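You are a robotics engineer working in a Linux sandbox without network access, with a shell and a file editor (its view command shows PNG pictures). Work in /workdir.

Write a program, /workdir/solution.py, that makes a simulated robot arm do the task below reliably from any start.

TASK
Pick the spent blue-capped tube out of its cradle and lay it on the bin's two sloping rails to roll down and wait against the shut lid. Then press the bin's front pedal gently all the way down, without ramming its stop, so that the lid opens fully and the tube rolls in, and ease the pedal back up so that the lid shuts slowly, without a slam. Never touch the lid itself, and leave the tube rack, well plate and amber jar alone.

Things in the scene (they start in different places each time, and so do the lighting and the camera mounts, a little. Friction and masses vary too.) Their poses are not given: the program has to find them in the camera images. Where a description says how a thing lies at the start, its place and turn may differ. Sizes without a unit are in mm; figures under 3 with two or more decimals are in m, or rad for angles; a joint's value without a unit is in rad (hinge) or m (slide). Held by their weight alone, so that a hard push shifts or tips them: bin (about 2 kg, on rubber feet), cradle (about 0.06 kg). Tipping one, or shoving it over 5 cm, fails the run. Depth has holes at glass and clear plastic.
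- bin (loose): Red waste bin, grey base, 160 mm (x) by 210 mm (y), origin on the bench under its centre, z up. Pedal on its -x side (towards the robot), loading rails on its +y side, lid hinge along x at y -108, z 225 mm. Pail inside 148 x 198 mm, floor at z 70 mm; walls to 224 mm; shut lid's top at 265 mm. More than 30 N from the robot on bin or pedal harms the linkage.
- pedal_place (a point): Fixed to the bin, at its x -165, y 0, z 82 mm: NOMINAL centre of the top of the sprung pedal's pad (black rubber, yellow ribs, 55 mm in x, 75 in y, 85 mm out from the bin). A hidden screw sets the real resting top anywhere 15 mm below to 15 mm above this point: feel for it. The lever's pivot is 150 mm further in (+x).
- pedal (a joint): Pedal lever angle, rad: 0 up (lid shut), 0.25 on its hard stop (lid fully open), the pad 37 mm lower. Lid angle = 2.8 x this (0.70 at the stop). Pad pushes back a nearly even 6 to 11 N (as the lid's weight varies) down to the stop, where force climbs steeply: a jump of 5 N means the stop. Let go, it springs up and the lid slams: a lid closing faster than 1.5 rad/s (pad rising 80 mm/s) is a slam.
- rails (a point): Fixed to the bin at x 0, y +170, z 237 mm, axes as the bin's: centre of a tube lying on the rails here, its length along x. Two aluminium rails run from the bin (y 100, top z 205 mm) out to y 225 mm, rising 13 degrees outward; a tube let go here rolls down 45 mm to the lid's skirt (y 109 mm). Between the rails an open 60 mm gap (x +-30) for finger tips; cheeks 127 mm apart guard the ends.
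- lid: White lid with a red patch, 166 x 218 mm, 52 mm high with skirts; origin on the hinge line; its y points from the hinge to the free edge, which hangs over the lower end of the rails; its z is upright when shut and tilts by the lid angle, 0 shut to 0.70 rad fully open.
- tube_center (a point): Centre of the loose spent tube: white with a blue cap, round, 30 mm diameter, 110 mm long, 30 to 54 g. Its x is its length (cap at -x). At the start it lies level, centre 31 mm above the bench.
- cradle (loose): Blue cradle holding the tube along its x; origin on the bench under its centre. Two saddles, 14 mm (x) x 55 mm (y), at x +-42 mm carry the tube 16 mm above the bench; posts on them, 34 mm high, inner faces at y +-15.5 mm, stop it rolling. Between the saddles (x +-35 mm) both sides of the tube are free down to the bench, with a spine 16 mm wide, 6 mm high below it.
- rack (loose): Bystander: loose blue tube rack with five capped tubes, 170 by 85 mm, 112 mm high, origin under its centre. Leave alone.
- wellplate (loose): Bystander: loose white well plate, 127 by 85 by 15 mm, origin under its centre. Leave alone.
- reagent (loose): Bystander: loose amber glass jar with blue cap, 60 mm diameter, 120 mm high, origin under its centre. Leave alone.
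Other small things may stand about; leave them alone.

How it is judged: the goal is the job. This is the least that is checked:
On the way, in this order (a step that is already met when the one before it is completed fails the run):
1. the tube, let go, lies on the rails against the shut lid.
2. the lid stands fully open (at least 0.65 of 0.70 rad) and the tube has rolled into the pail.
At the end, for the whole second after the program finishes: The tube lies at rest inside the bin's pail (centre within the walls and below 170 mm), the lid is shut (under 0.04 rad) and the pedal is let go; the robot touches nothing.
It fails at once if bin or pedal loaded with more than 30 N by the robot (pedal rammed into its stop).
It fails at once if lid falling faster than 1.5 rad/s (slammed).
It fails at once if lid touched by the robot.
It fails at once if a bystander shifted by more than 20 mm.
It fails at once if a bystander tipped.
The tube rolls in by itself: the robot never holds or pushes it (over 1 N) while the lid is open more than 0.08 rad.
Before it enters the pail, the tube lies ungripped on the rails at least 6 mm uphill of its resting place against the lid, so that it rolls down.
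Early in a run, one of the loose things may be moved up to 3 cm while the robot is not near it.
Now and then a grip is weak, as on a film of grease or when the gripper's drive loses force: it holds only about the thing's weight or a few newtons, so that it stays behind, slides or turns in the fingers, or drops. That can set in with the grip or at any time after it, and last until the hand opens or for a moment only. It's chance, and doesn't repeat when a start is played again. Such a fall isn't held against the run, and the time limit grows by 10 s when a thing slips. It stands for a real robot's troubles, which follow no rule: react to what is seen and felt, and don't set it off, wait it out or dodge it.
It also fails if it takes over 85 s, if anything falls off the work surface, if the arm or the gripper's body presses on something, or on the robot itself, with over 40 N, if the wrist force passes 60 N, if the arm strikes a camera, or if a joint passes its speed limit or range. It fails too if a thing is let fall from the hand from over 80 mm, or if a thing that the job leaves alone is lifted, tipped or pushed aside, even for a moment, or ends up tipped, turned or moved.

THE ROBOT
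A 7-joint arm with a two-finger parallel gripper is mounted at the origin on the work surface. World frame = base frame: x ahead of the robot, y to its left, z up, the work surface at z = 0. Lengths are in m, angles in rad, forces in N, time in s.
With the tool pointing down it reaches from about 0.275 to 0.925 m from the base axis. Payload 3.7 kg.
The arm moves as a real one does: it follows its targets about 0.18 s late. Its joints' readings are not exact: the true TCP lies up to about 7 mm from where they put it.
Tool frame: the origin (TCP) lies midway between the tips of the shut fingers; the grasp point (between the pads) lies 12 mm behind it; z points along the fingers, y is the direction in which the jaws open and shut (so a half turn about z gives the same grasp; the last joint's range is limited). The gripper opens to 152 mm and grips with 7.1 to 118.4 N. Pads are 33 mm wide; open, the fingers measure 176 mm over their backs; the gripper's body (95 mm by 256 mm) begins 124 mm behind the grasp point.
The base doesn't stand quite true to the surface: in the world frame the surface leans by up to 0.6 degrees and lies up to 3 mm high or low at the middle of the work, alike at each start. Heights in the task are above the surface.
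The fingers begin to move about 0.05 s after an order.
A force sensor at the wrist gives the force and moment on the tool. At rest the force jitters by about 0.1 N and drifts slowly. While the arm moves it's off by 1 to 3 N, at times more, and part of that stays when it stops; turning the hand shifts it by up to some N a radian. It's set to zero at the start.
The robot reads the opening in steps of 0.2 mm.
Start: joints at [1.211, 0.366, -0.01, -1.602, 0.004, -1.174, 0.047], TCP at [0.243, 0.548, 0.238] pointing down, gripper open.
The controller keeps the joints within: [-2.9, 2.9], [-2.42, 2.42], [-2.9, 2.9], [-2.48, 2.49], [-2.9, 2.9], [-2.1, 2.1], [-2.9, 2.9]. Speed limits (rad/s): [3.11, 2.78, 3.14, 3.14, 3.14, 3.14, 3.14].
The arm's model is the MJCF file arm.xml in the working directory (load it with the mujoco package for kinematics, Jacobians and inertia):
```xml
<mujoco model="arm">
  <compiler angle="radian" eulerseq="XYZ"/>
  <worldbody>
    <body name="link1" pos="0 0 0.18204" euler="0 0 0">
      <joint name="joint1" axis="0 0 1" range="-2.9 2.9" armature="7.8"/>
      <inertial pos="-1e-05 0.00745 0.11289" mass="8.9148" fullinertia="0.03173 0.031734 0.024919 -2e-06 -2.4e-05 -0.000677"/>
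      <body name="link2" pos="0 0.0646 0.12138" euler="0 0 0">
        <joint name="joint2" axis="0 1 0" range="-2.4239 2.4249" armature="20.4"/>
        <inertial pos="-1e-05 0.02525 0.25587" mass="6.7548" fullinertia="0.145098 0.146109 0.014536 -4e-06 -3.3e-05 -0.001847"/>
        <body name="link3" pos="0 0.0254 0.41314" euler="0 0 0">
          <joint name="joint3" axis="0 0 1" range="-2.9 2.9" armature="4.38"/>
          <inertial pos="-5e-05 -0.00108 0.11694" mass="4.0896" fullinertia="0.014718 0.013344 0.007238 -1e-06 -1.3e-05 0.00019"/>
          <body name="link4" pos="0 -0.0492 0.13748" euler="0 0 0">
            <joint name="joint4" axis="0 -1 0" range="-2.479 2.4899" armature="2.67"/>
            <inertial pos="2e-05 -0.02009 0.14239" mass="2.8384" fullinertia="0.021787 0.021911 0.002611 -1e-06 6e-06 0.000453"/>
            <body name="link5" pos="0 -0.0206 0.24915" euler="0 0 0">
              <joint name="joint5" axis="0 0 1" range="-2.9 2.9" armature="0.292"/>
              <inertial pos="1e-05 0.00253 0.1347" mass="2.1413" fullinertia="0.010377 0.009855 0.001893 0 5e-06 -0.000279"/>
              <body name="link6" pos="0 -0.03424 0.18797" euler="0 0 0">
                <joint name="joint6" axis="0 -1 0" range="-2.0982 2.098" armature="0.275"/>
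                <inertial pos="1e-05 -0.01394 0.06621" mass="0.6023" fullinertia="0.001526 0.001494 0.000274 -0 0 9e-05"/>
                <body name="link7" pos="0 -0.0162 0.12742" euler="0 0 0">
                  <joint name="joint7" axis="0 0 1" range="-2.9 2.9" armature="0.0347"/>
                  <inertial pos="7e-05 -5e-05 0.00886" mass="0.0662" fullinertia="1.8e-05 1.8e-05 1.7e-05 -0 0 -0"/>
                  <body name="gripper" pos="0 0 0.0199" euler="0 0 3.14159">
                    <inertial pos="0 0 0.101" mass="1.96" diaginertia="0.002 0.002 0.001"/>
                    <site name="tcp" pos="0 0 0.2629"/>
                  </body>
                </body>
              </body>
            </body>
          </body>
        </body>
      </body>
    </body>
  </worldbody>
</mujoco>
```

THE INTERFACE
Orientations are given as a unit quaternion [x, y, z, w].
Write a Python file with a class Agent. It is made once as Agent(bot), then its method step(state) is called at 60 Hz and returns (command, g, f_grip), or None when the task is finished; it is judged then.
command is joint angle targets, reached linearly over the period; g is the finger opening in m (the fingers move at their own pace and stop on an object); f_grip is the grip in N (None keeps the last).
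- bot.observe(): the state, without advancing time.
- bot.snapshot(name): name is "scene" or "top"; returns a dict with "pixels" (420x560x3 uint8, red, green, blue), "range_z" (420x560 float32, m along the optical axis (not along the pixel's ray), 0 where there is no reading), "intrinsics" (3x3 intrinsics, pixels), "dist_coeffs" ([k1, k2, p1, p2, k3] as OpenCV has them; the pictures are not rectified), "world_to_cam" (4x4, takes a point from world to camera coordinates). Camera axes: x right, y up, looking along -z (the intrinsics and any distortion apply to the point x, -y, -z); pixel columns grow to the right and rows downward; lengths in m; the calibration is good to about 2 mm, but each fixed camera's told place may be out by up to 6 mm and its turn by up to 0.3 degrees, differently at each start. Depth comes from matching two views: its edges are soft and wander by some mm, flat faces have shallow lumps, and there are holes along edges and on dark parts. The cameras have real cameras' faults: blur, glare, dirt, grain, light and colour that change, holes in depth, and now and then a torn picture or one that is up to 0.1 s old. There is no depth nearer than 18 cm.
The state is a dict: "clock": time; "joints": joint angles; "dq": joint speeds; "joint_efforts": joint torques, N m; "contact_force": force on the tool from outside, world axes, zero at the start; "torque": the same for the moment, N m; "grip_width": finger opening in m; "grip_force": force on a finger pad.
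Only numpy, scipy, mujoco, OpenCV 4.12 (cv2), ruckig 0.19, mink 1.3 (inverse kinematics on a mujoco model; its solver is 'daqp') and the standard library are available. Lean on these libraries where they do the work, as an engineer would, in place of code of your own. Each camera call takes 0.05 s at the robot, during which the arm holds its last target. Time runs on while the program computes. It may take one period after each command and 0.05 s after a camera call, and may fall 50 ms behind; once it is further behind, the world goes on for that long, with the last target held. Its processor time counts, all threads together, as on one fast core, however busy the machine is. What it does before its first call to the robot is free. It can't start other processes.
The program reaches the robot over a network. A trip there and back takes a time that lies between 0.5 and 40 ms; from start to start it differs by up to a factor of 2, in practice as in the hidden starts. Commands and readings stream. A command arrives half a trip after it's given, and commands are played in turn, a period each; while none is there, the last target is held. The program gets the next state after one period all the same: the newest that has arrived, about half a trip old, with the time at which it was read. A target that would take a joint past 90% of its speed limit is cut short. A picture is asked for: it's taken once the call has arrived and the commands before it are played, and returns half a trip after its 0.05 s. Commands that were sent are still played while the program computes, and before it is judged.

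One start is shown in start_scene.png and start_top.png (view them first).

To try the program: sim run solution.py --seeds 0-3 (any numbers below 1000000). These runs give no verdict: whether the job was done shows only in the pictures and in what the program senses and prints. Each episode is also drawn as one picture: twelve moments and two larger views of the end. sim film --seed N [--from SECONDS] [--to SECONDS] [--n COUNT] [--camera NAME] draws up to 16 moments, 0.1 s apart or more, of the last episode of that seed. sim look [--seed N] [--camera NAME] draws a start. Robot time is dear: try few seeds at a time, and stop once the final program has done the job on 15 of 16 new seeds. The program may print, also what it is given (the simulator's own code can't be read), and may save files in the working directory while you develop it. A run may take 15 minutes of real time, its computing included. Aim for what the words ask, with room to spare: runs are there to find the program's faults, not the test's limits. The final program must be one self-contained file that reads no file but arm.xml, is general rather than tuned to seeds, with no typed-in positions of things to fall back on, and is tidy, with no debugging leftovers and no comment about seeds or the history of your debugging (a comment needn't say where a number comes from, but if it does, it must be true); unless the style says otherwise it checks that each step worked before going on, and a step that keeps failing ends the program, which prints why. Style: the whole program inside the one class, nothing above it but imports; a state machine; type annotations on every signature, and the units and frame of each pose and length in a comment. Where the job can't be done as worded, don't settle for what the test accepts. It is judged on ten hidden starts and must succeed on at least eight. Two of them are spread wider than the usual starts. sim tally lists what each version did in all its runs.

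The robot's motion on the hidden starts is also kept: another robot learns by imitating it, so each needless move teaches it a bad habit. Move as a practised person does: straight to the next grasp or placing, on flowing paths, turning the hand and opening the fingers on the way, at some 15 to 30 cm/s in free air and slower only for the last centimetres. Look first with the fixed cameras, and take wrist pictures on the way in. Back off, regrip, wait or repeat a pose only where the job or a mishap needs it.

View /workdir/start_scene.png

View /workdir/start_top.png

```bash
cd /workdir; ls -la; cat arm.xml | head -5; sim --help; sim run --help; sim look --help; sim film --help; nproc; python -V
```

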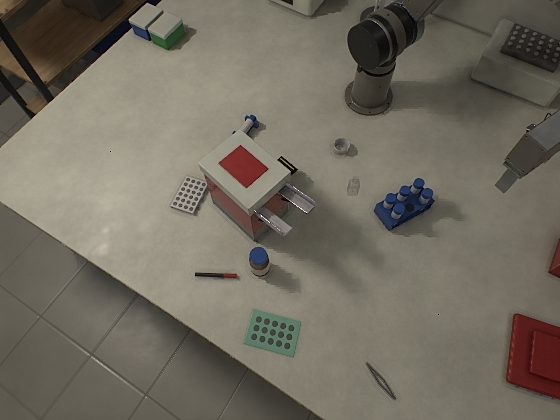

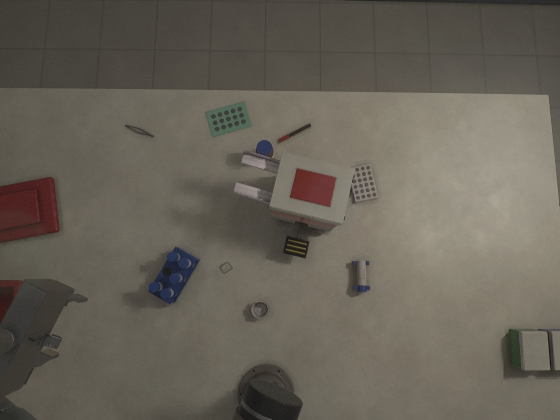

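```text
total 552
drwxr-xr-x  3 agent agent   4096 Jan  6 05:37 .
drwxr-xr-x 23 root  root    4096 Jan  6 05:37 ..
-rw-r--r--  1 agent agent   2421 Jan  1  1970 arm.xml
drwxr-xr-x  2 agent agent   4096 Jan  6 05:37 pics
-rw-r--r--  1 agent agent 277720 Jan  1  1970 start_scene.png
-rw-r--r--  1 agent agent 268575 Jan  1  1970 start_top.png
<mujoco model="arm">
  <compiler angle="radian" eulerseq="XYZ"/>
  <worldbody>
    <body name="link1" pos="0 0 0.18204" euler="0 0 0">
      <joint name="joint1" axis="0 0 1" range="-2.9 2.9" armature="7.8"/>
usage: sim [-h] {run,look,film,tally} ...

positional arguments:
  {run,look,film,tally}

options:
  -h, --help            show this help message and exit
usage: sim run [-h] [--seeds SEEDS] [--film] program

positional arguments:
  program

options:
  -h, --help     show this help message and exit
  --seeds SEEDS
  --film
usage: sim look [-h] [--seed SEED] [--camera CAMERA]

options:
  -h, --help       show this help message and exit
  --seed SEED
  --camera CAMERA
usage: sim film [-h] [--seed SEED] [--from START] [--to STOP] [--n N]
                [--camera CAMERA]

options:
  -h, --help       show this help message and exit
  --seed SEED
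  --from START
  --to STOP
  --n N
  --camera CAMERA
4
Python 3.13.15
```

```bash
cd /workdir; mkdir -p data; cat > cap.py <<'E'
import numpy as np, pickle, time, os
class Agent:
    def __init__(s, bot):
        s.bot=bot
    def step(s, st):
        d={'st':st}
        for n in ('scene','top'):
            d[n]=[s.bot.snapshot(n) for _ in range(3)]
        k=len(os.listdir('data'))
        pickle.dump(d,open(f'data/c{k}.pkl','wb'))
        print(k,st, s.bot.observe()['clock'])
        if k==0:
          for n in ('scene','top'):
            print({a:b for a,b in d[n][0].items() if a not in('pixels','range_z')})
        return None
E
sim run cap.py --seeds 0-0; ls data pics
```

```text
seed 0: ran (1.65 s)
  peaks (forces smoothed over 0.04 s; joint_speed as a share of its limit): {'wrist_N': 0.04, 'joint_speed': 0.0}
  printed:
    0 {'clock': 0.0, 'joints': array([ 1.21079072,  0.36685466, -0.00999805, -1.60257601,  0.00403014,
           -1.17371347,  0.04680992]), 'dq': array([-1.36476103e-03, -5.14608420e-04, -1.28192008e-03, -5.52000710e-04,
            4.82915468e-04,  2.25685750e-03, -1.43741960e-05]), 'joint_efforts': array([ 1.28862338e-01, -4.97089924e+01, -2.34319401e+00,  2.13705269e+01,
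           -1.14367664e+00, -6.27595551e-04,  3.76962558e-03]), 'contact_force': array([0., 0., 0.]), 'torque': array([-0.00136607, -0.00088362, -0.00205479]), 'grip_force': 0.0, 'grip_width': 0.15249000000000001} 0.35
    {'intrinsics': array([[430.5   ,   0.    , 279.5875],
           [  0.    , 430.5   , 182.8125],
           [  0.    ,   0.    ,   1.    ]]), 'dist_coeffs': array([ 0.16, -0.22,  0.  ,  0.  ,  0.  ]), 'world_to_cam': array([[-0.51675707,  0.85610156,  0.00722841,  0.32126715],
           [-0.74612115, -0.45447939,  0.48657139,  0.32775205],
           [ 0.41983969,  0.24604594,  0.87361092, -1.72803654],
           [ 0.        ,  0.        ,  0.        ,  1.        ]])}
    {'intrinsics': array([[404.2675    ,   0.        , 282.69666667],
           [  0.        , 404.39      , 211.36083333],
           [  0.        ,   0.        ,   1.        ]]), 'dist_coeffs': array([ 5.900e-03, -4.444e-02, -1.500e-04, -7.000e-05,  3.001e-02]), 'world_to_cam': array([[-7.32630171e-03, -9.99973044e-01, -4.86350156e-04,
            -5.19047631e-02],
           [ 9.89796349e-01, -7.32095217e-03,  1.42301057e-01,
            -5.92514355e-01],
           [-1.42300782e-01,  5.61152867e-04,  9.89823304e-01,
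            -1.31651034e+00],
           [ 0.00000000e+00,  0.00000000e+00,  0.00000000e+00,
             1.00000000e+00]])}
1 run
data:
c0.pkl

pics:
```

```bash
cd /workdir; sed -i 's/print(k,st, /print(k, /' cap.py; sim run cap.py --seeds 1-15 | grep -v peaks; ls pics; sim tally
cat > view.py <<'E'
import pickle,numpy as np,cv2,sys
ims=[]
for n in ('top','scene'):
    ims=[cv2.cvtColor(pickle.load(open(f'data/c{k}.pkl','rb'))[n][0]['pixels'],cv2.COLOR_RGB2BGR) for k in range(16)]
    cv2.imwrite(f'{n}_all.png',np.vstack([np.hstack(ims[i*4:i*4+4]) for i in range(4)]))
E
python view.py
```

View /workdir/top_all.png

View /workdir/scene_all.png

```text
seed 1: ran (1.62 s)
  printed:
    2 0.325
seed 2: ran (1.62 s)
  printed:
    3 0.325
seed 3: ran (1.63 s)
  printed:
    1 0.3333
seed 4: ran (1.63 s)
  printed:
    4 0.3333
seed 5: ran (1.64 s)
  printed:
    5 0.3417
seed 6: ran (1.63 s)
  printed:
    6 0.3333
seed 7: ran (1.63 s)
  printed:
    7 0.3333
seed 8: ran (1.64 s)
  printed:
    8 0.3417
seed 9: ran (1.64 s)
  printed:
    9 0.3417
seed 10: ran (1.62 s)
  printed:
    10 0.325
seed 11: ran (1.64 s)
  printed:
    12 0.3417
seed 12: ran (1.64 s)
  printed:
    11 0.3417
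seed 13: ran (1.65 s)
  printed:
    13 0.35
seed 14: ran (1.65 s)
  printed:
    14 0.35
seed 15: ran (1.63 s)
  printed:
    15 0.3333
15 run
version 1, cap.py: 1 runs, on seeds 0; peak wrist force 0 N, highest fall 0 mm, largest shift of a thing to be left alone 0 mm
version 2, cap.py: 15 runs, on seeds 1-15; peak wrist force 0 N, highest fall 0 mm, largest shift of a thing to be left alone 0 mm
The program as it stands hasn't run.
```

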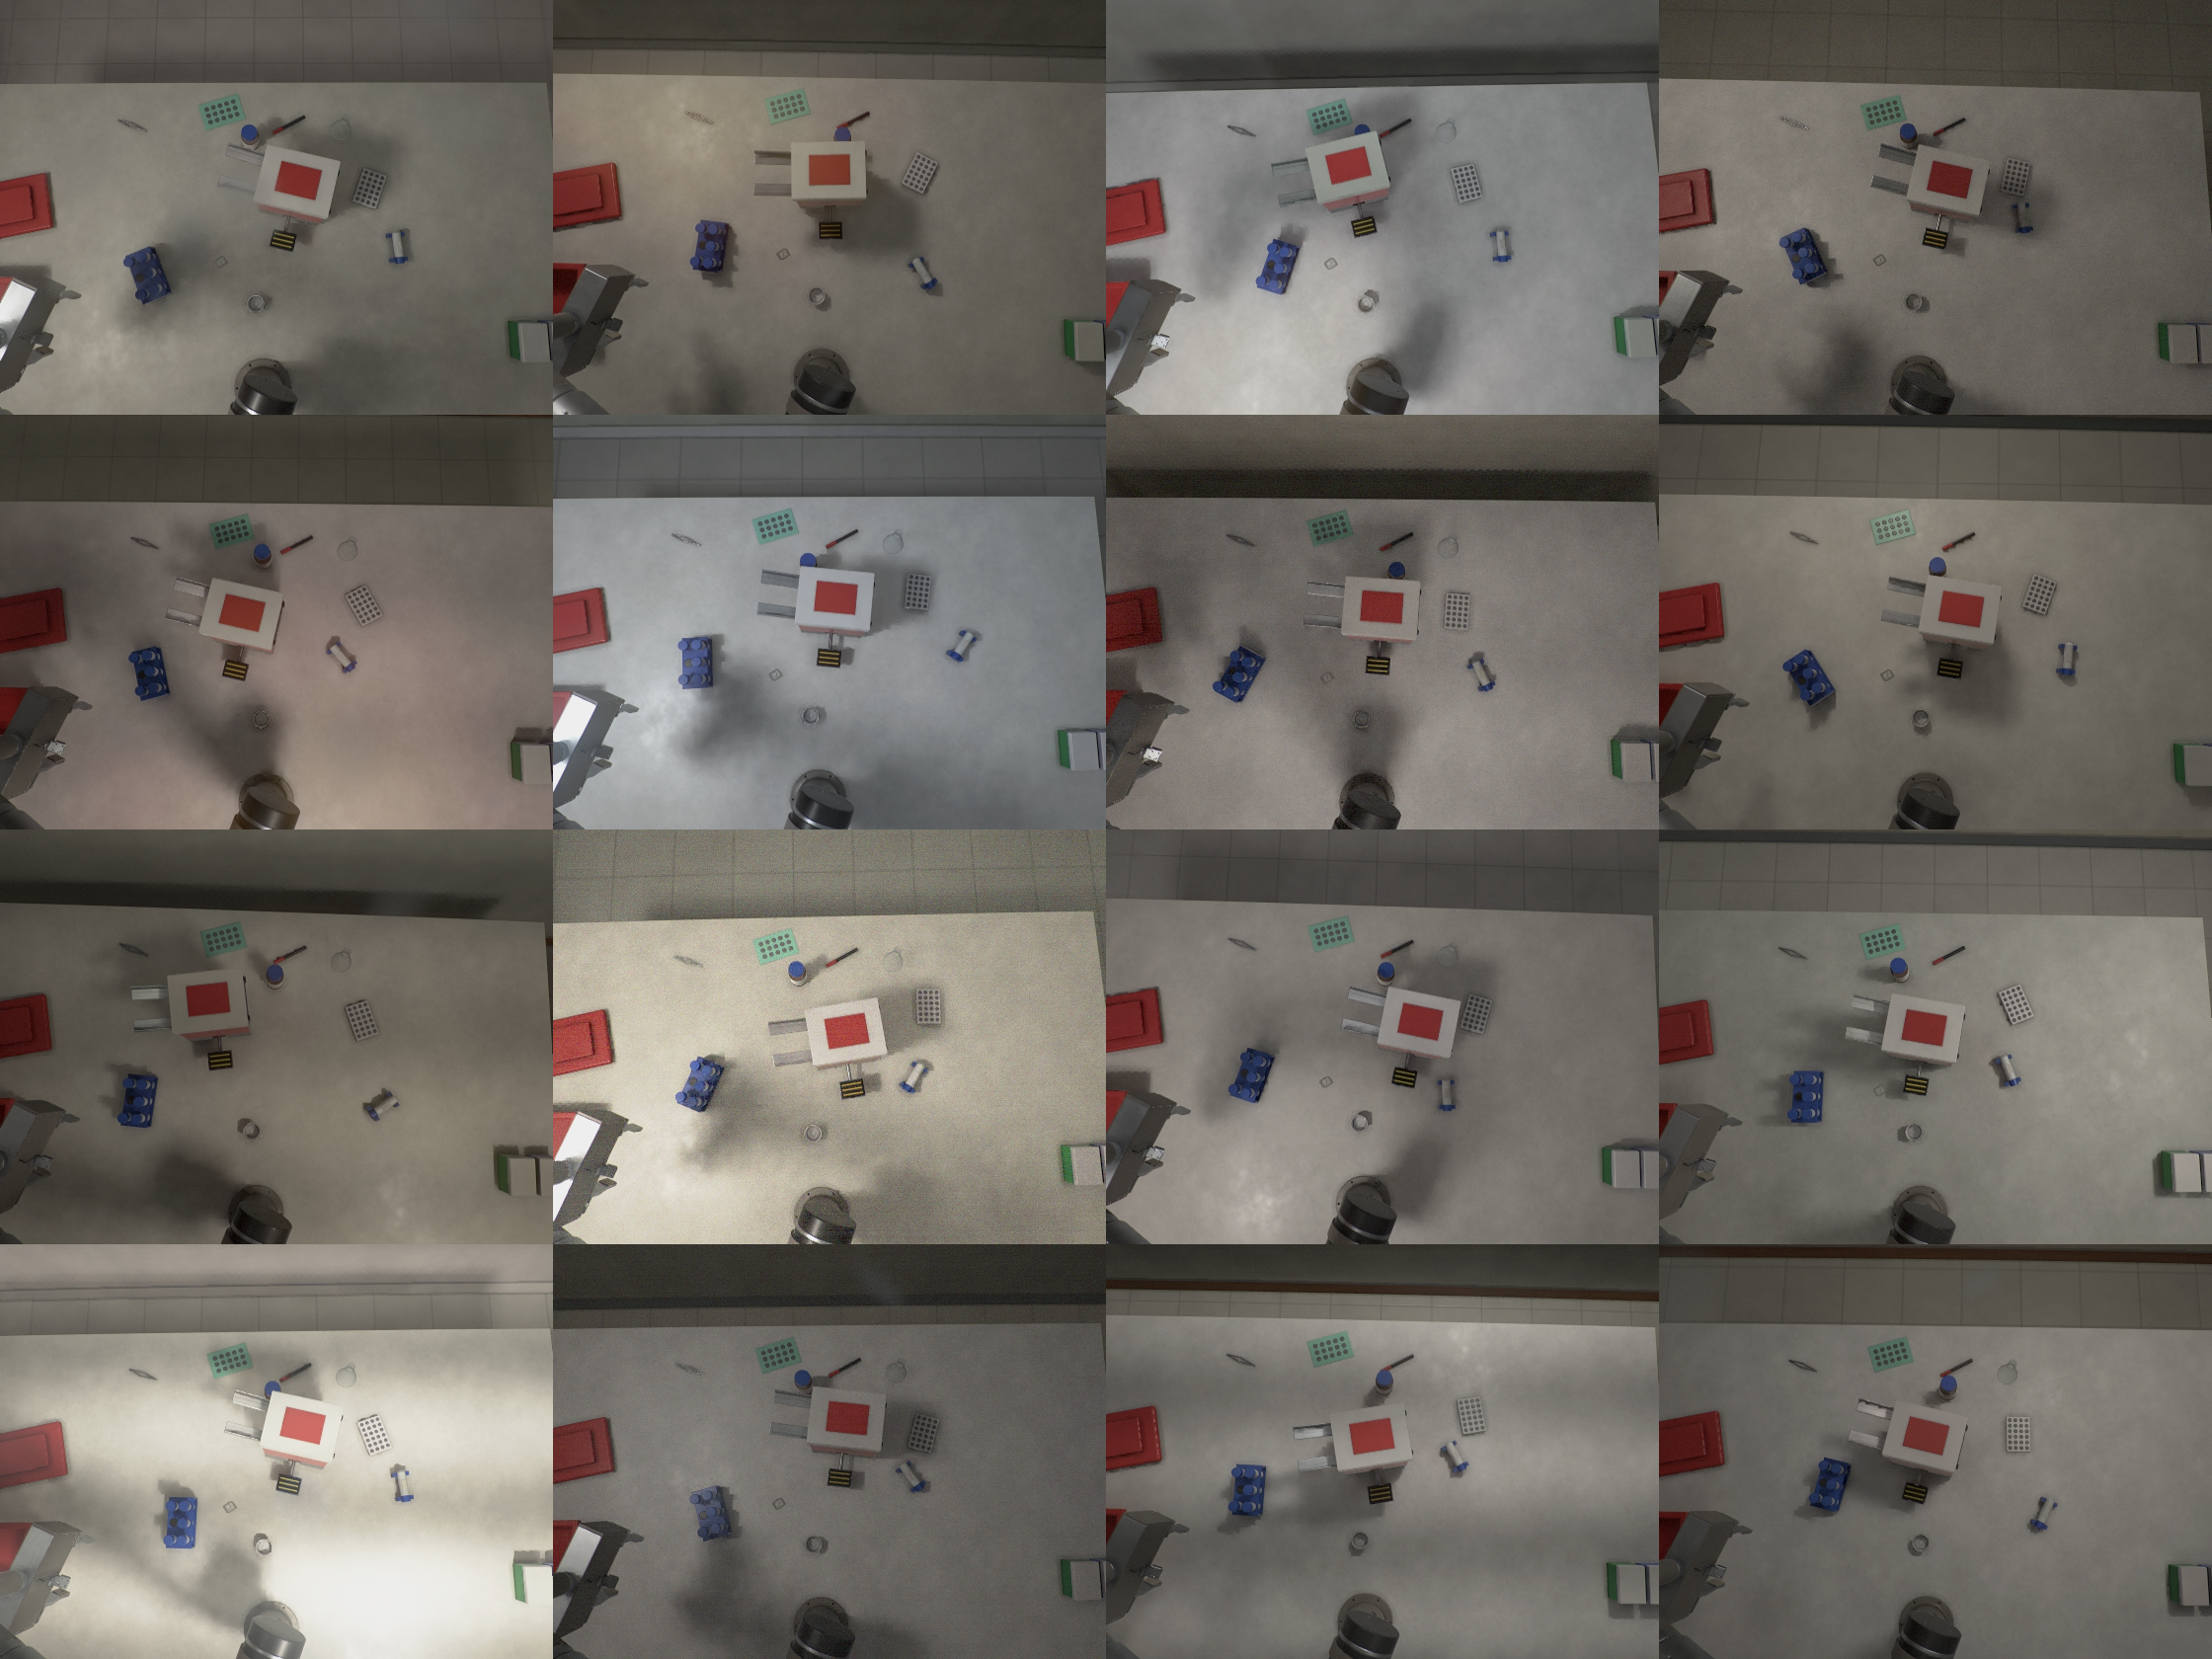

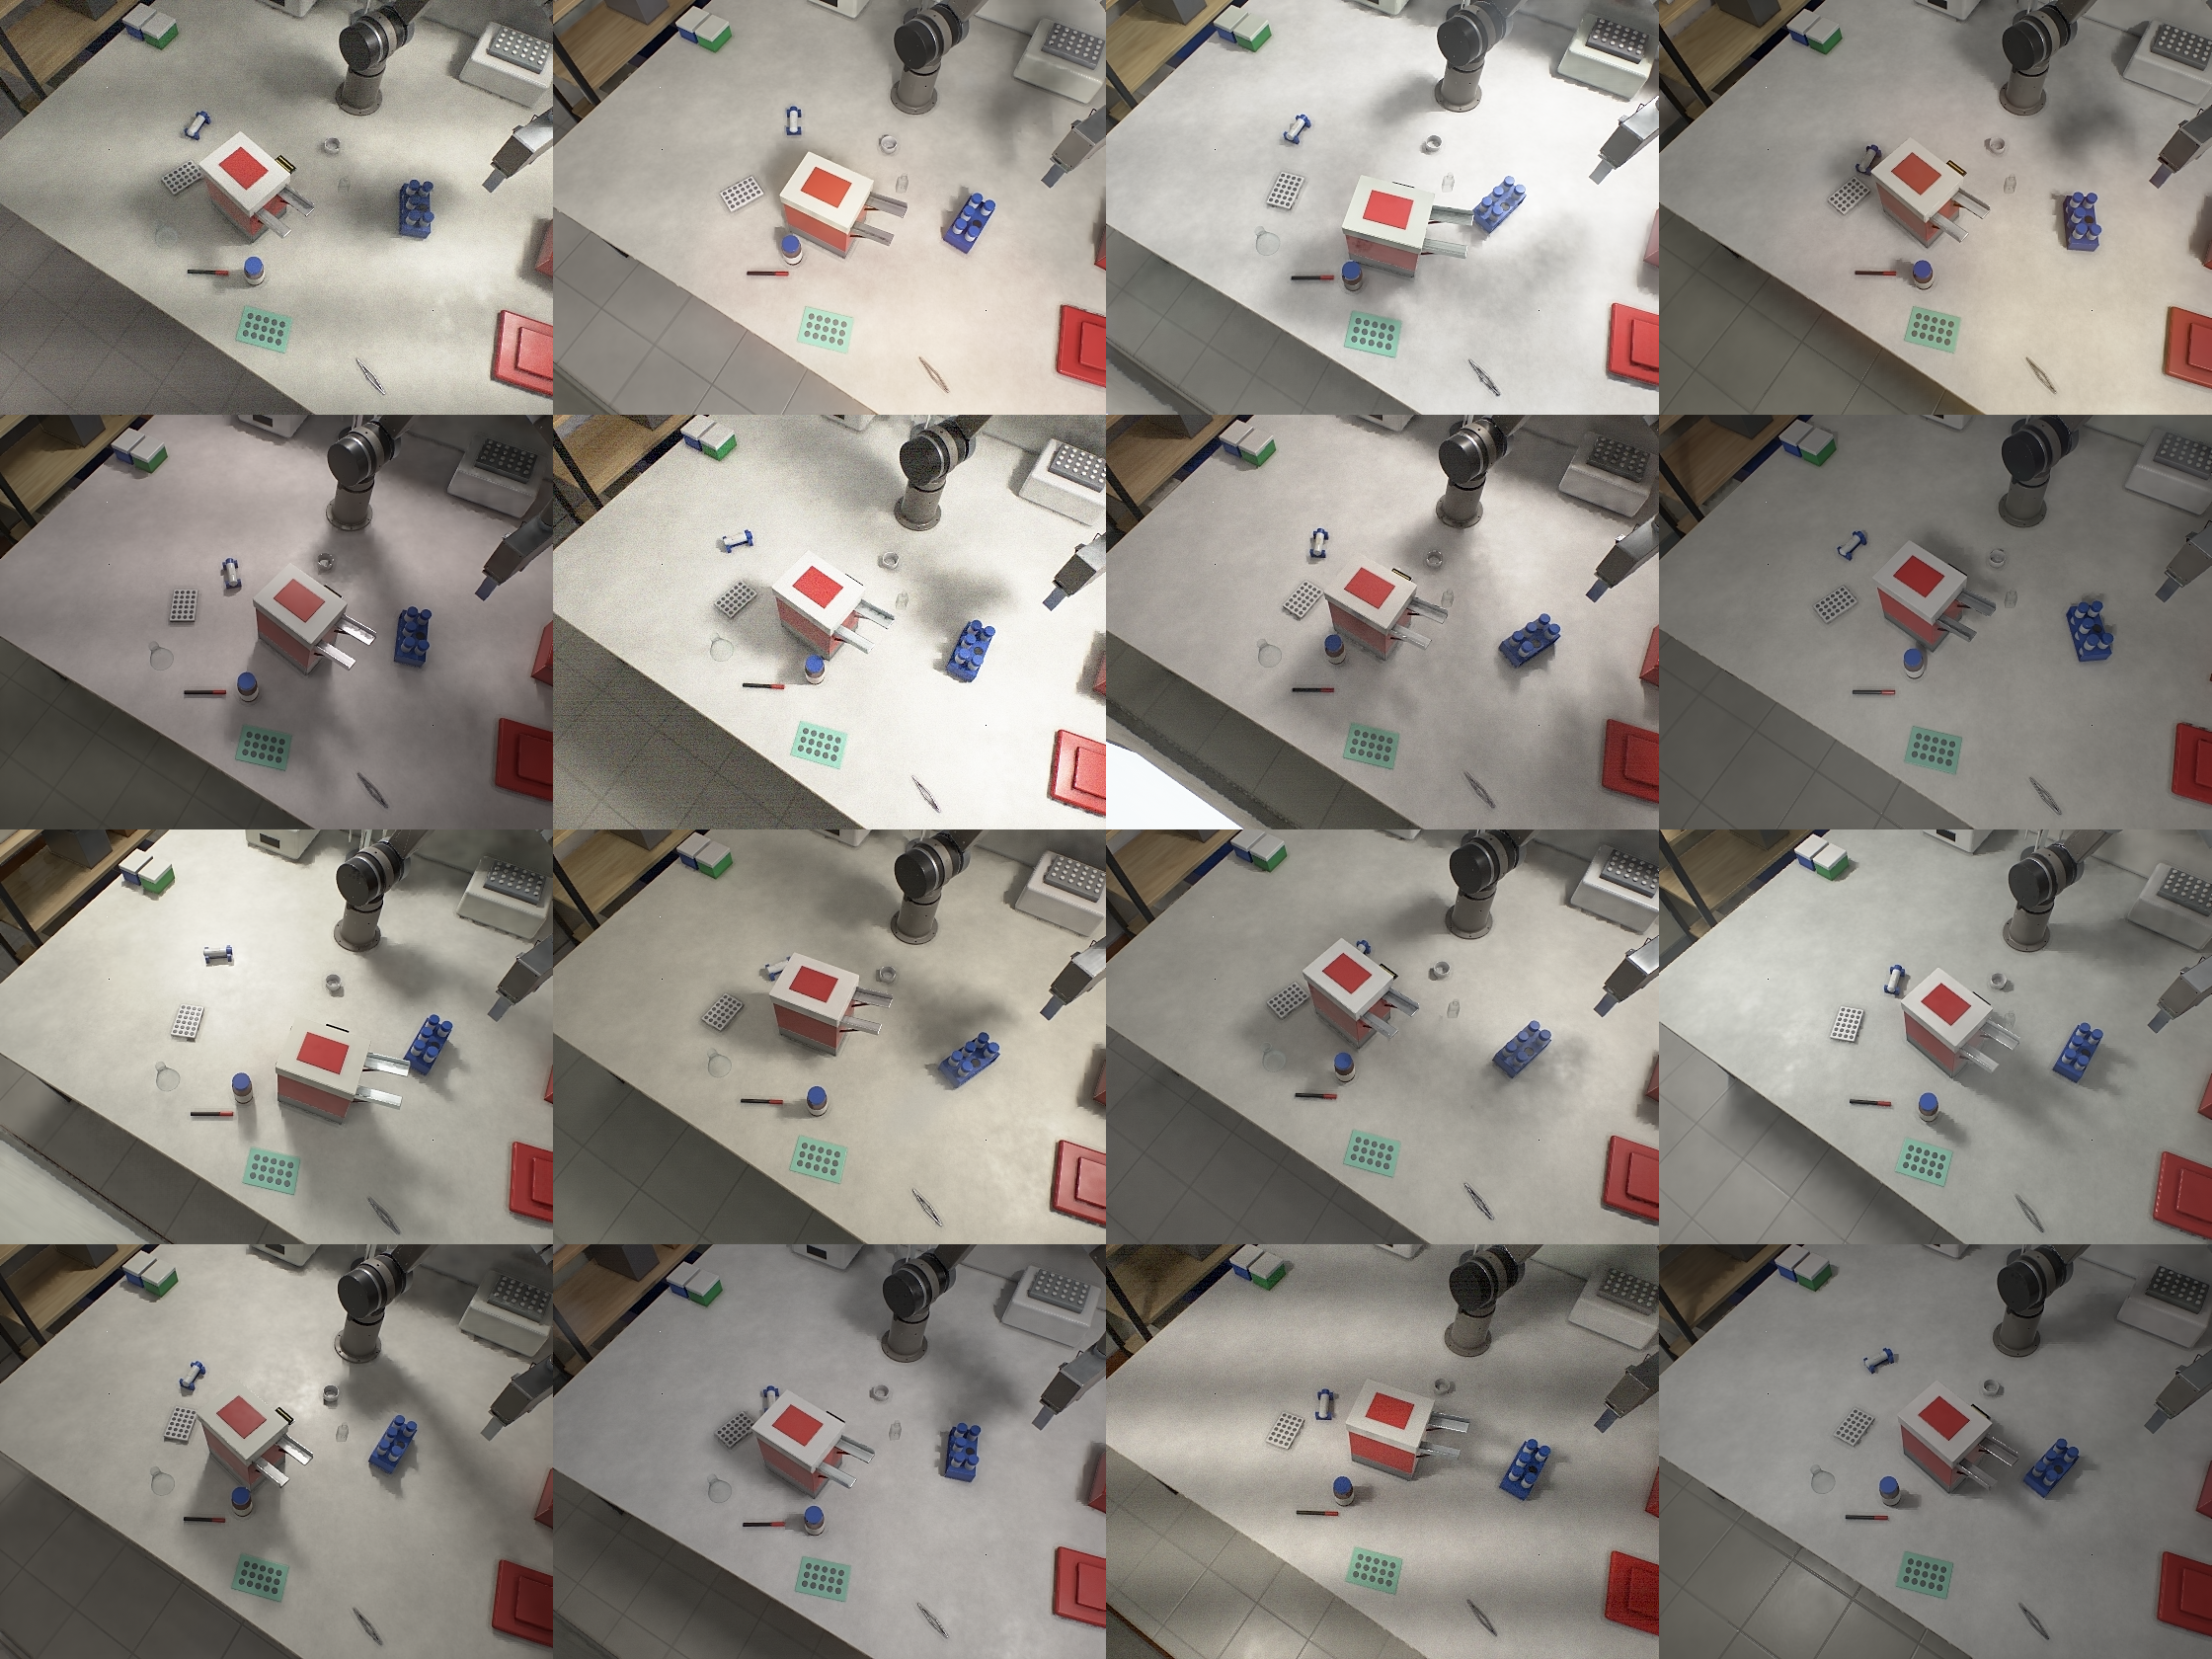

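```bash
cd /workdir; cat > common.py <<'E'
import pickle,numpy as np,cv2
def load(k): return pickle.load(open(f'data/c{k}.pkl','rb'))
def rays(s):
    u,v=np.meshgrid(np.arange(560.),np.arange(420.))
    n=cv2.undistortPoints(np.stack([u,v],-1).reshape(-1,1,2),s['intrinsics'],s['dist_coeffs']).reshape(420,560,2)
    T=np.linalg.inv(s['world_to_cam'])
    return T[:3,3],np.stack([n[...,0],-n[...,1],-np.ones((420,560))],-1)@T[:3,:3].T
def cloud(s):
    o,r=rays(s); P=o+r*s['range_z'][...,None]; P[s['range_z']==0]=np.nan; return P
E
cat > v2.py <<'E'
from common import *
rows=[]
for k in (9,13,3):
    s=load(k)['top'][0]; P=cloud(s)
    im=s['pixels'][100:300,190:420,::-1]
    z=P[100:300,190:420,2]
    a=cv2.applyColorMap(np.clip(np.nan_to_num(z)/0.28*255,0,255).astype('u1'),cv2.COLORMAP_TURBO);a[np.isnan(z)]=0
    b=cv2.applyColorMap(np.clip((np.nan_to_num(z)+.015)/0.09*255,0,255).astype('u1'),cv2.COLORMAP_TURBO);b[np.isnan(z)]=0
    rows.append(cv2.resize(np.hstack([im,a,b]),None,fx=3,fy=3,interpolation=cv2.INTER_NEAREST))
cv2.imwrite('o.png',np.vstack(rows))
d=load(11)
a=cv2.resize(d['top'][0]['pixels'][250:420,0:140,::-1],None,fx=5,fy=5,interpolation=cv2.INTER_CUBIC)
b=cv2.resize(d['scene'][0]['pixels'][50:220,420:560,::-1],None,fx=5,fy=5,interpolation=cv2.INTER_CUBIC)
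cv2.imwrite('o2.png',np.hstack([a,b]))
for n in('top','scene'): print(rays(d[n][0])[0])
E
python v2.py; sim look --seed 9 --camera foo
```

View /workdir/o.png

View /workdir/o2.png

```text
[ 0.40078636 -0.03834286  1.40168574]
[1.14257739 0.30488612 1.34355488]
refused: cameras: scene, top
```

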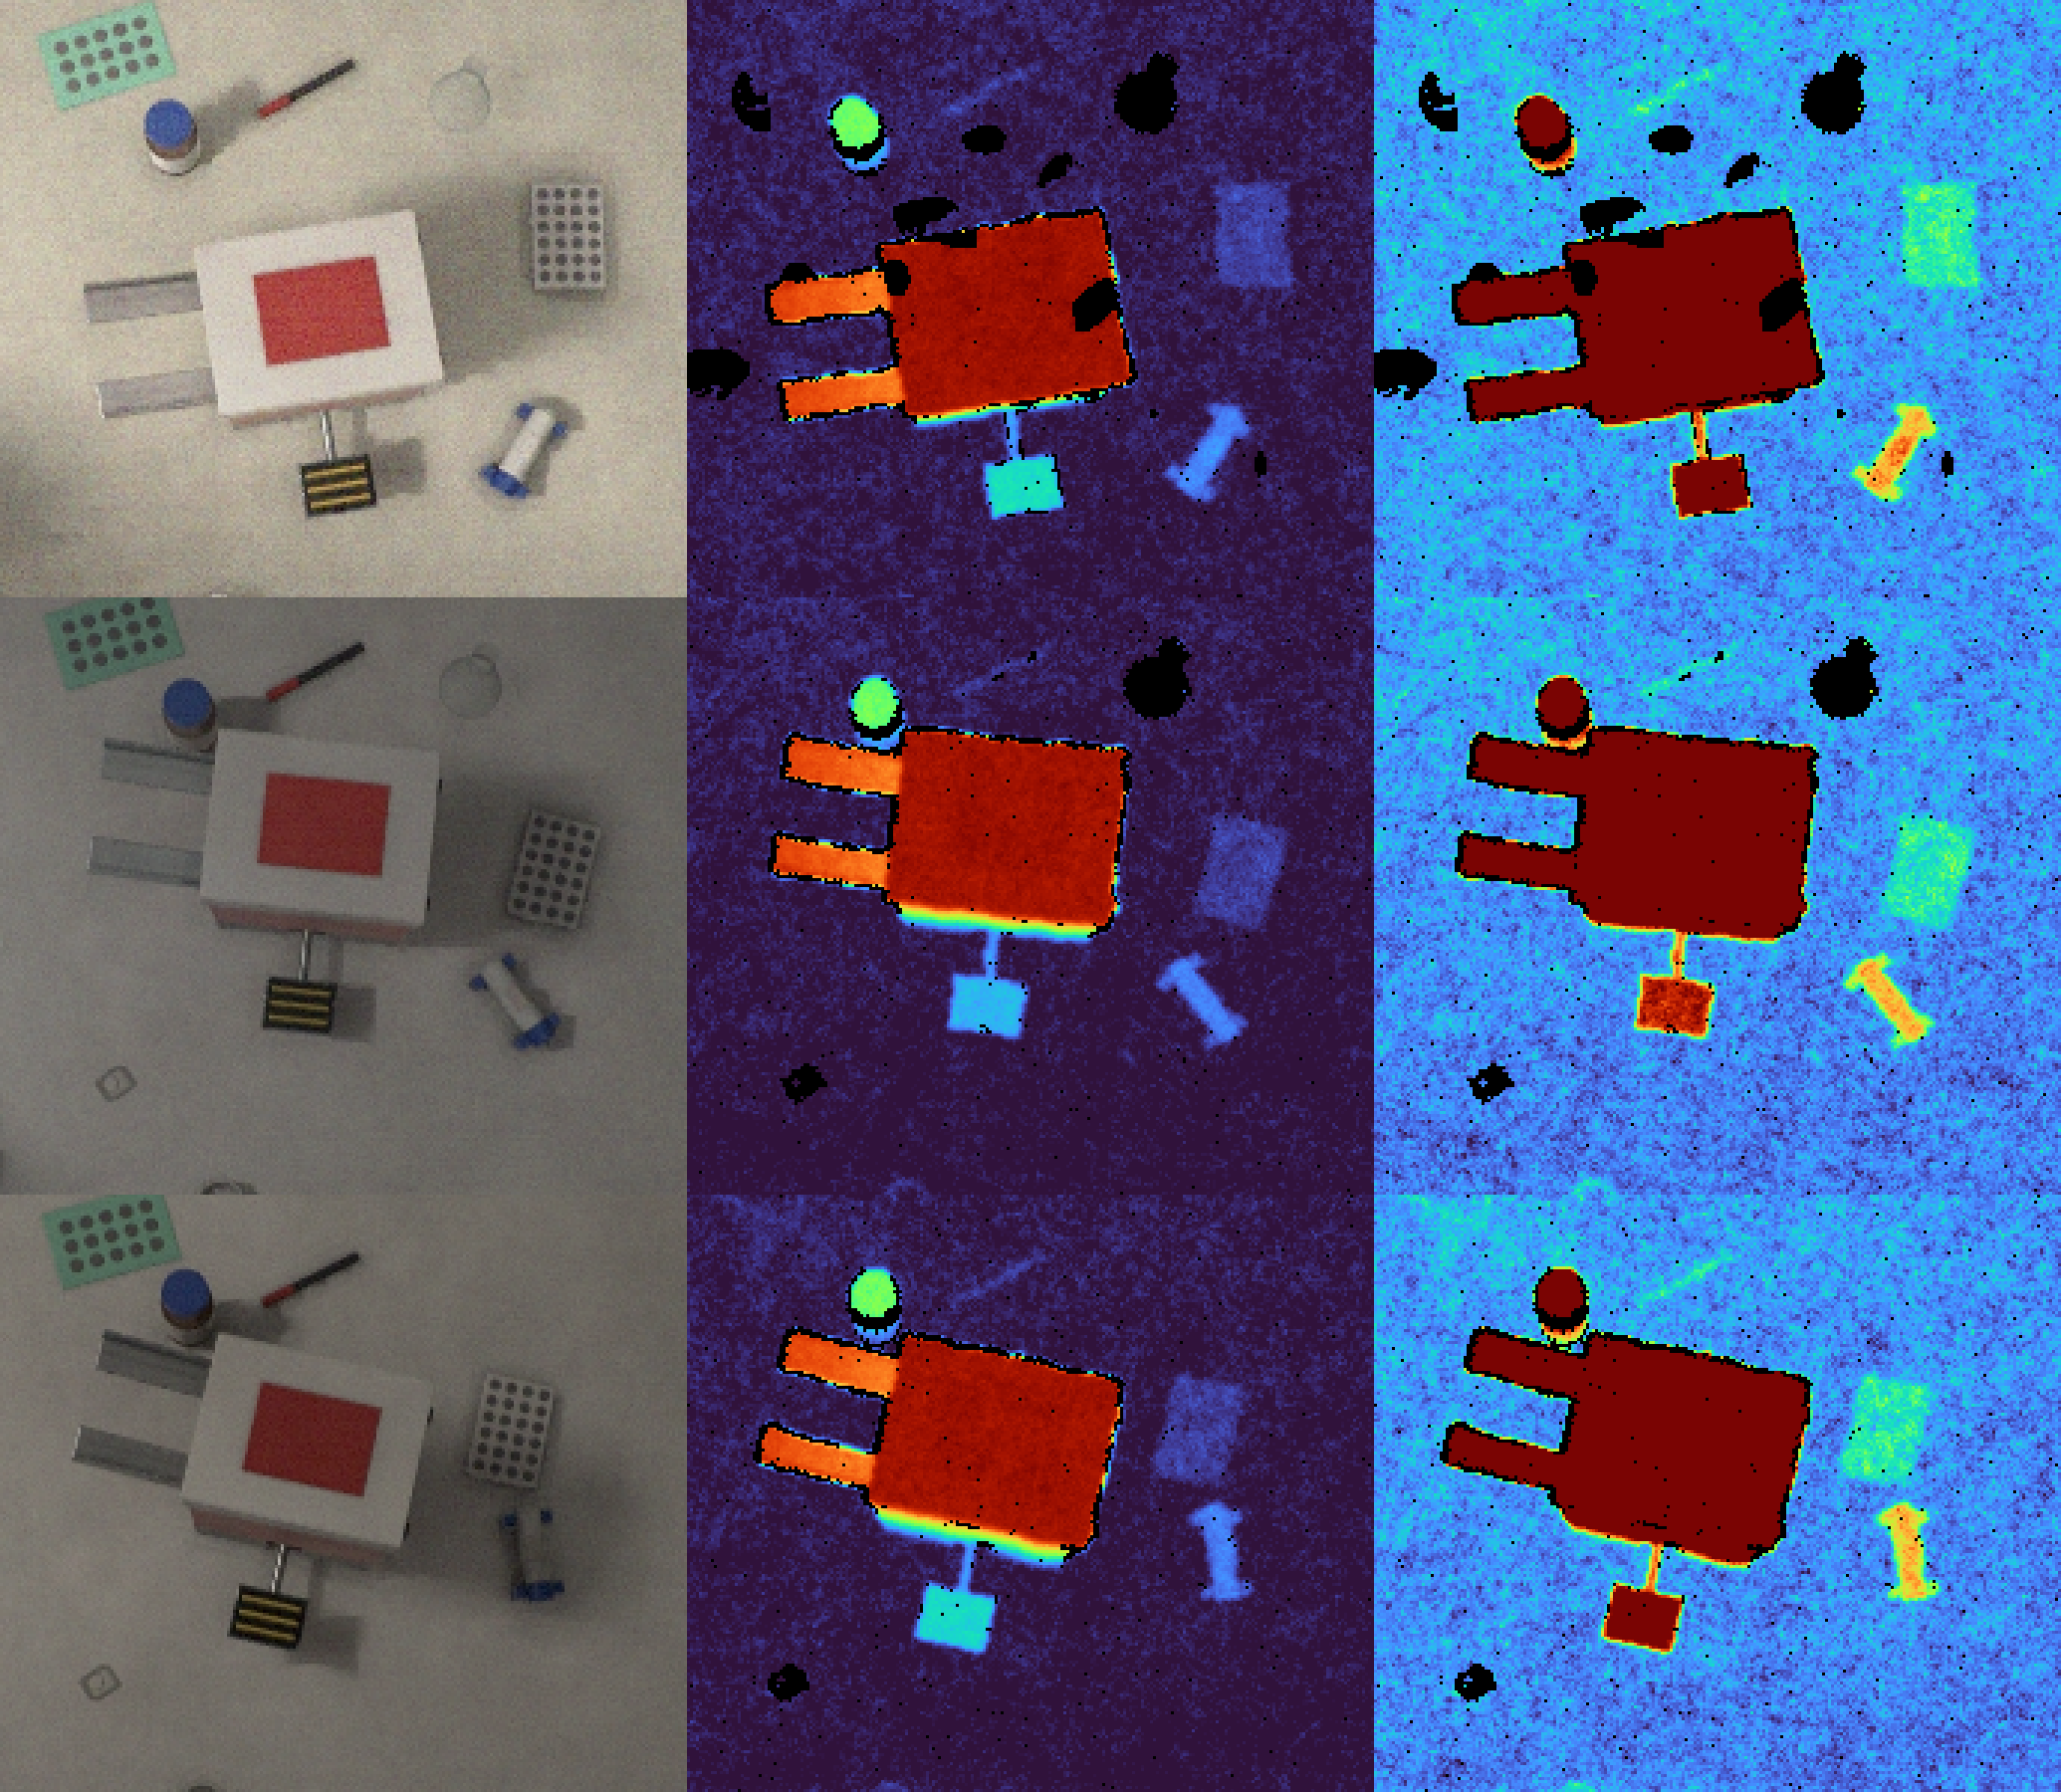

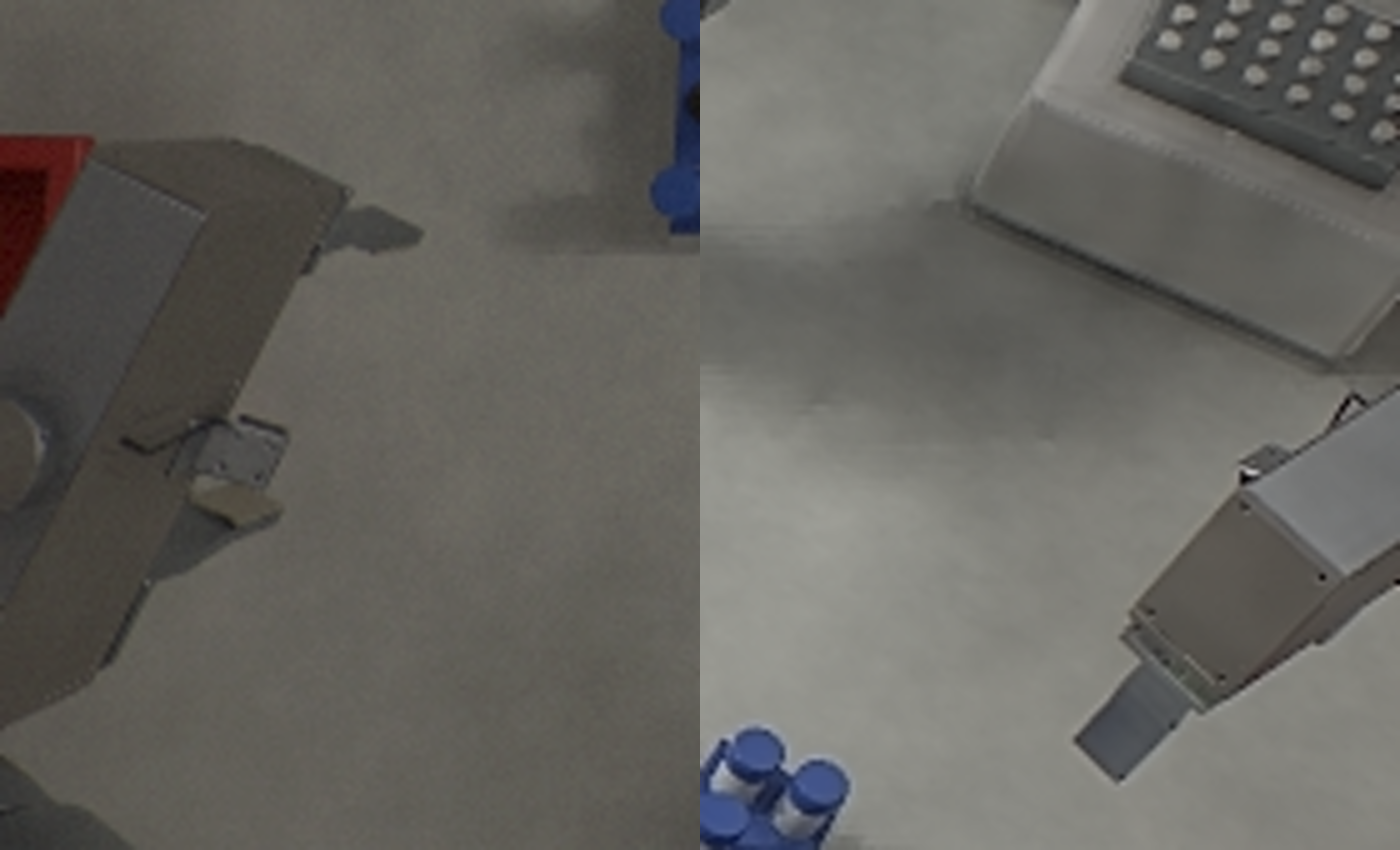

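```bash
cd /workdir; python -c "
import mujoco,scipy;print(mujoco.__version__,scipy.__version__)
import matplotlib" ; cat >> common.py <<'E'
import mujoco
M=mujoco.MjModel.from_xml_path('arm.xml');D=mujoco.MjData(M)
def fk(q):
    D.qpos[:]=q;mujoco.mj_kinematics(M,D);return D.site_xpos[0].copy(),D.site_xmat[0].reshape(3,3).copy()
def plane(P):
    p=P[::3,::3].reshape(-1,3);p=p[np.isfinite(p[:,0])]
    p=p[(p[:,0]>.15)&(p[:,0]<.85)&(abs(p[:,1])<.55)&(abs(p[:,2])<.03)]
    A=np.c_[p[:,0]-.5,p[:,1],np.ones(len(p))];m=np.ones(len(p),bool)
    for t in(.012,.008,.007):
        c=np.linalg.lstsq(A[m],p[m,2],rcond=None)[0];m=abs(A@c-p[:,2])<t
    return c,np.std((A@c-p[:,2])[m])
E
cat > a1.py <<'E'
from common import *
np.set_printoptions(precision=1,suppress=True,linewidth=200)
for k in range(16):
    d=load(k);out=[]
    for n in('top','scene'):
        s=d[n][0];P=cloud(s);c,sd=plane(P);o,r=rays(s)
        h=P[...,2]-(c[0]*(P[...,0]-.5)+c[1]*P[...,1]+c[2])
        im=s['pixels'].astype(float)
        red=(im[...,0]-im[...,1])/(im[...,0]+im[...,1]+10)
        m=(red>.2)&~(abs(h-.265)>.012)
        m=cv2.morphologyEx(m.astype('u1'),cv2.MORPH_OPEN,np.ones((3,3)))
        m[:,:100]=0;m[:,450:]=0
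        N,L,S,_=cv2.connectedComponentsWithStats(m);m=L==1+S[1:,4].argmax()
        z=np.nanmedian(P[m][:,2]);t=(z-o[2])/r[m][:,2];xy=(o+r[m]*t[:,None])[:,:2]
        w,V=np.linalg.eigh(np.cov(xy.T));yaw=np.degrees(np.arctan(V[1,0]/V[0,0]))
        out.append(np.r_[np.degrees(c[:2])*10,c[2]*1e3,sd*1e3,np.nanmedian(h[m])*1e3,xy.mean(0)*1e3,yaw,np.sqrt(12*w)*1e3])
    print(k,out[0],out[1][:5],out[1][5:8]-out[0][5:8],out[1][8:])
print(fk(d['st']['joints']))
E
python a1.py
```

```text
3.10.0 1.16.1
0 [   1.8    1.8    1.9    3.3  267.7  641.6 -110.4  -14.6   88.4  117.9] [ -0.6   3.1   8.8   3.  268.3] [-7.2  2.7  0.7] [ 88.2 117.6]
1 [  2.   -0.8   0.    3.4 268.3 658.1 -21.   -0.2  88.  117.5] [  2.5  -0.   -1.4   2.9 267.3] [1.7 4.6 2.3] [ 88.7 118.2]
2 [  1.4   3.9   1.7   3.4 267.  686.4  65.7  12.8  88.3 117.8] [  2.4   2.7  -9.1   2.9 268.6] [ 7.  -7.7 -0.7] [ 89.8 118.4]
3 [  3.5   1.3   0.9   3.4 268.  650.9 -82.6 -10.2  88.5 117.7] [  2.    3.6  -6.2   3.  268.8] [-8.1  5.7 -0.7] [ 88.3 118.1]
4 [  0.9   1.1  -3.9   3.4 267.5 591.1  71.  -11.9  88.7 118.4] [  0.6   1.8   9.6   2.9 266.9] [5.  3.  1.2] [ 85.9 117.3]
5 [  1.7   1.3  -1.6   3.3 266.8 625.9 -61.5  -6.3  87.9 117.9] [  0.6   0.1   2.    3.  268.3] [ 3.1 -1.6 -0. ] [ 88.8 117.3]
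6 [  1.8  -1.4   0.8   3.4 267.9 613.2 -47.2  -3.5  88.9 118.8] [  3.1   1.2   2.3   2.9 267.4] [8.8 2.9 0.3] [ 88.9 118.5]
7 [  3.4   0.2  -0.    3.3 268.  598.  -98.4  -6.8  88.7 118.6] [  0.4   1.7   0.6   3.  268.6] [-1.7  5.  -0.2] [ 89.5 119.3]
8 [  1.4   1.1   1.7   3.3 268.6 667.8 148.7   7.5  89.2 118.9] [  3.6  -1.3   0.5   2.9 266.8] [7.2 2.2 1.3] [ 89.5 118.3]
9 [  2.1   0.8   3.3   3.4 267.  587.  -90.2   7.7  88.3 118.5] [  2.6   3.2  -1.7   2.9 268.1] [-6.8  2.9  0.5] [ 89.7 118.9]
10 [   0.9    3.2   -0.6    3.3  267.7  593.5 -159.1  -10.6   88.5  118.5] [  3.2   1.9   0.7   3.  267. ] [4.3 6.9 0.2] [ 88.7 118.4]
11 [  3.3   2.9  -2.2   3.3 267.3 589.8  -9.9  -9.7  88.7 117.9] [  4.1  -0.5  -4.5   3.  268.9] [ 4.1 -2.5 -0.1] [ 88.3 117.5]
12 [  -0.4    0.7    0.7    3.4  268.1  635.5 -105.2  -13.4   86.4  117.1] [  0.    0.6  -3.2   3.  268.2] [ 4.6 -4.2 -2.4] [ 86.1 117.6]
13 [  4.1   1.1   0.5   3.4 268.3 661.3 -88.8  -7.6  89.1 118.7] [  3.9   0.3  -0.    2.9 267.3] [-4.6 -1.1  0.2] [ 89.5 119. ]
14 [  1.5   0.6   1.9   3.3 268.1 589.1 -10.6  10.3  88.6 118.2] [  2.4   3.8  -0.9   2.9 268.2] [4.2 1.  1.6] [ 89.9 119.1]
15 [  0.2   2.3   2.5   3.3 268.  596.4   6.  -12.5  88.6 118.4] [  2.3   3.4  -4.8   3.  267.5] [-0.5  0.3 -0.1] [ 88.8 118.5]
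(array([0.2, 0.5, 0.2]), array([[ 0.4,  0.9, -0. ],
       [ 0.9, -0.4, -0. ],
       [-0. , -0. , -1. ]]))
Traceback (most recent call last):
  File "<string>", line 3, in <module>
    import matplotlib
ModuleNotFoundError: No module named 'matplotlib'
```

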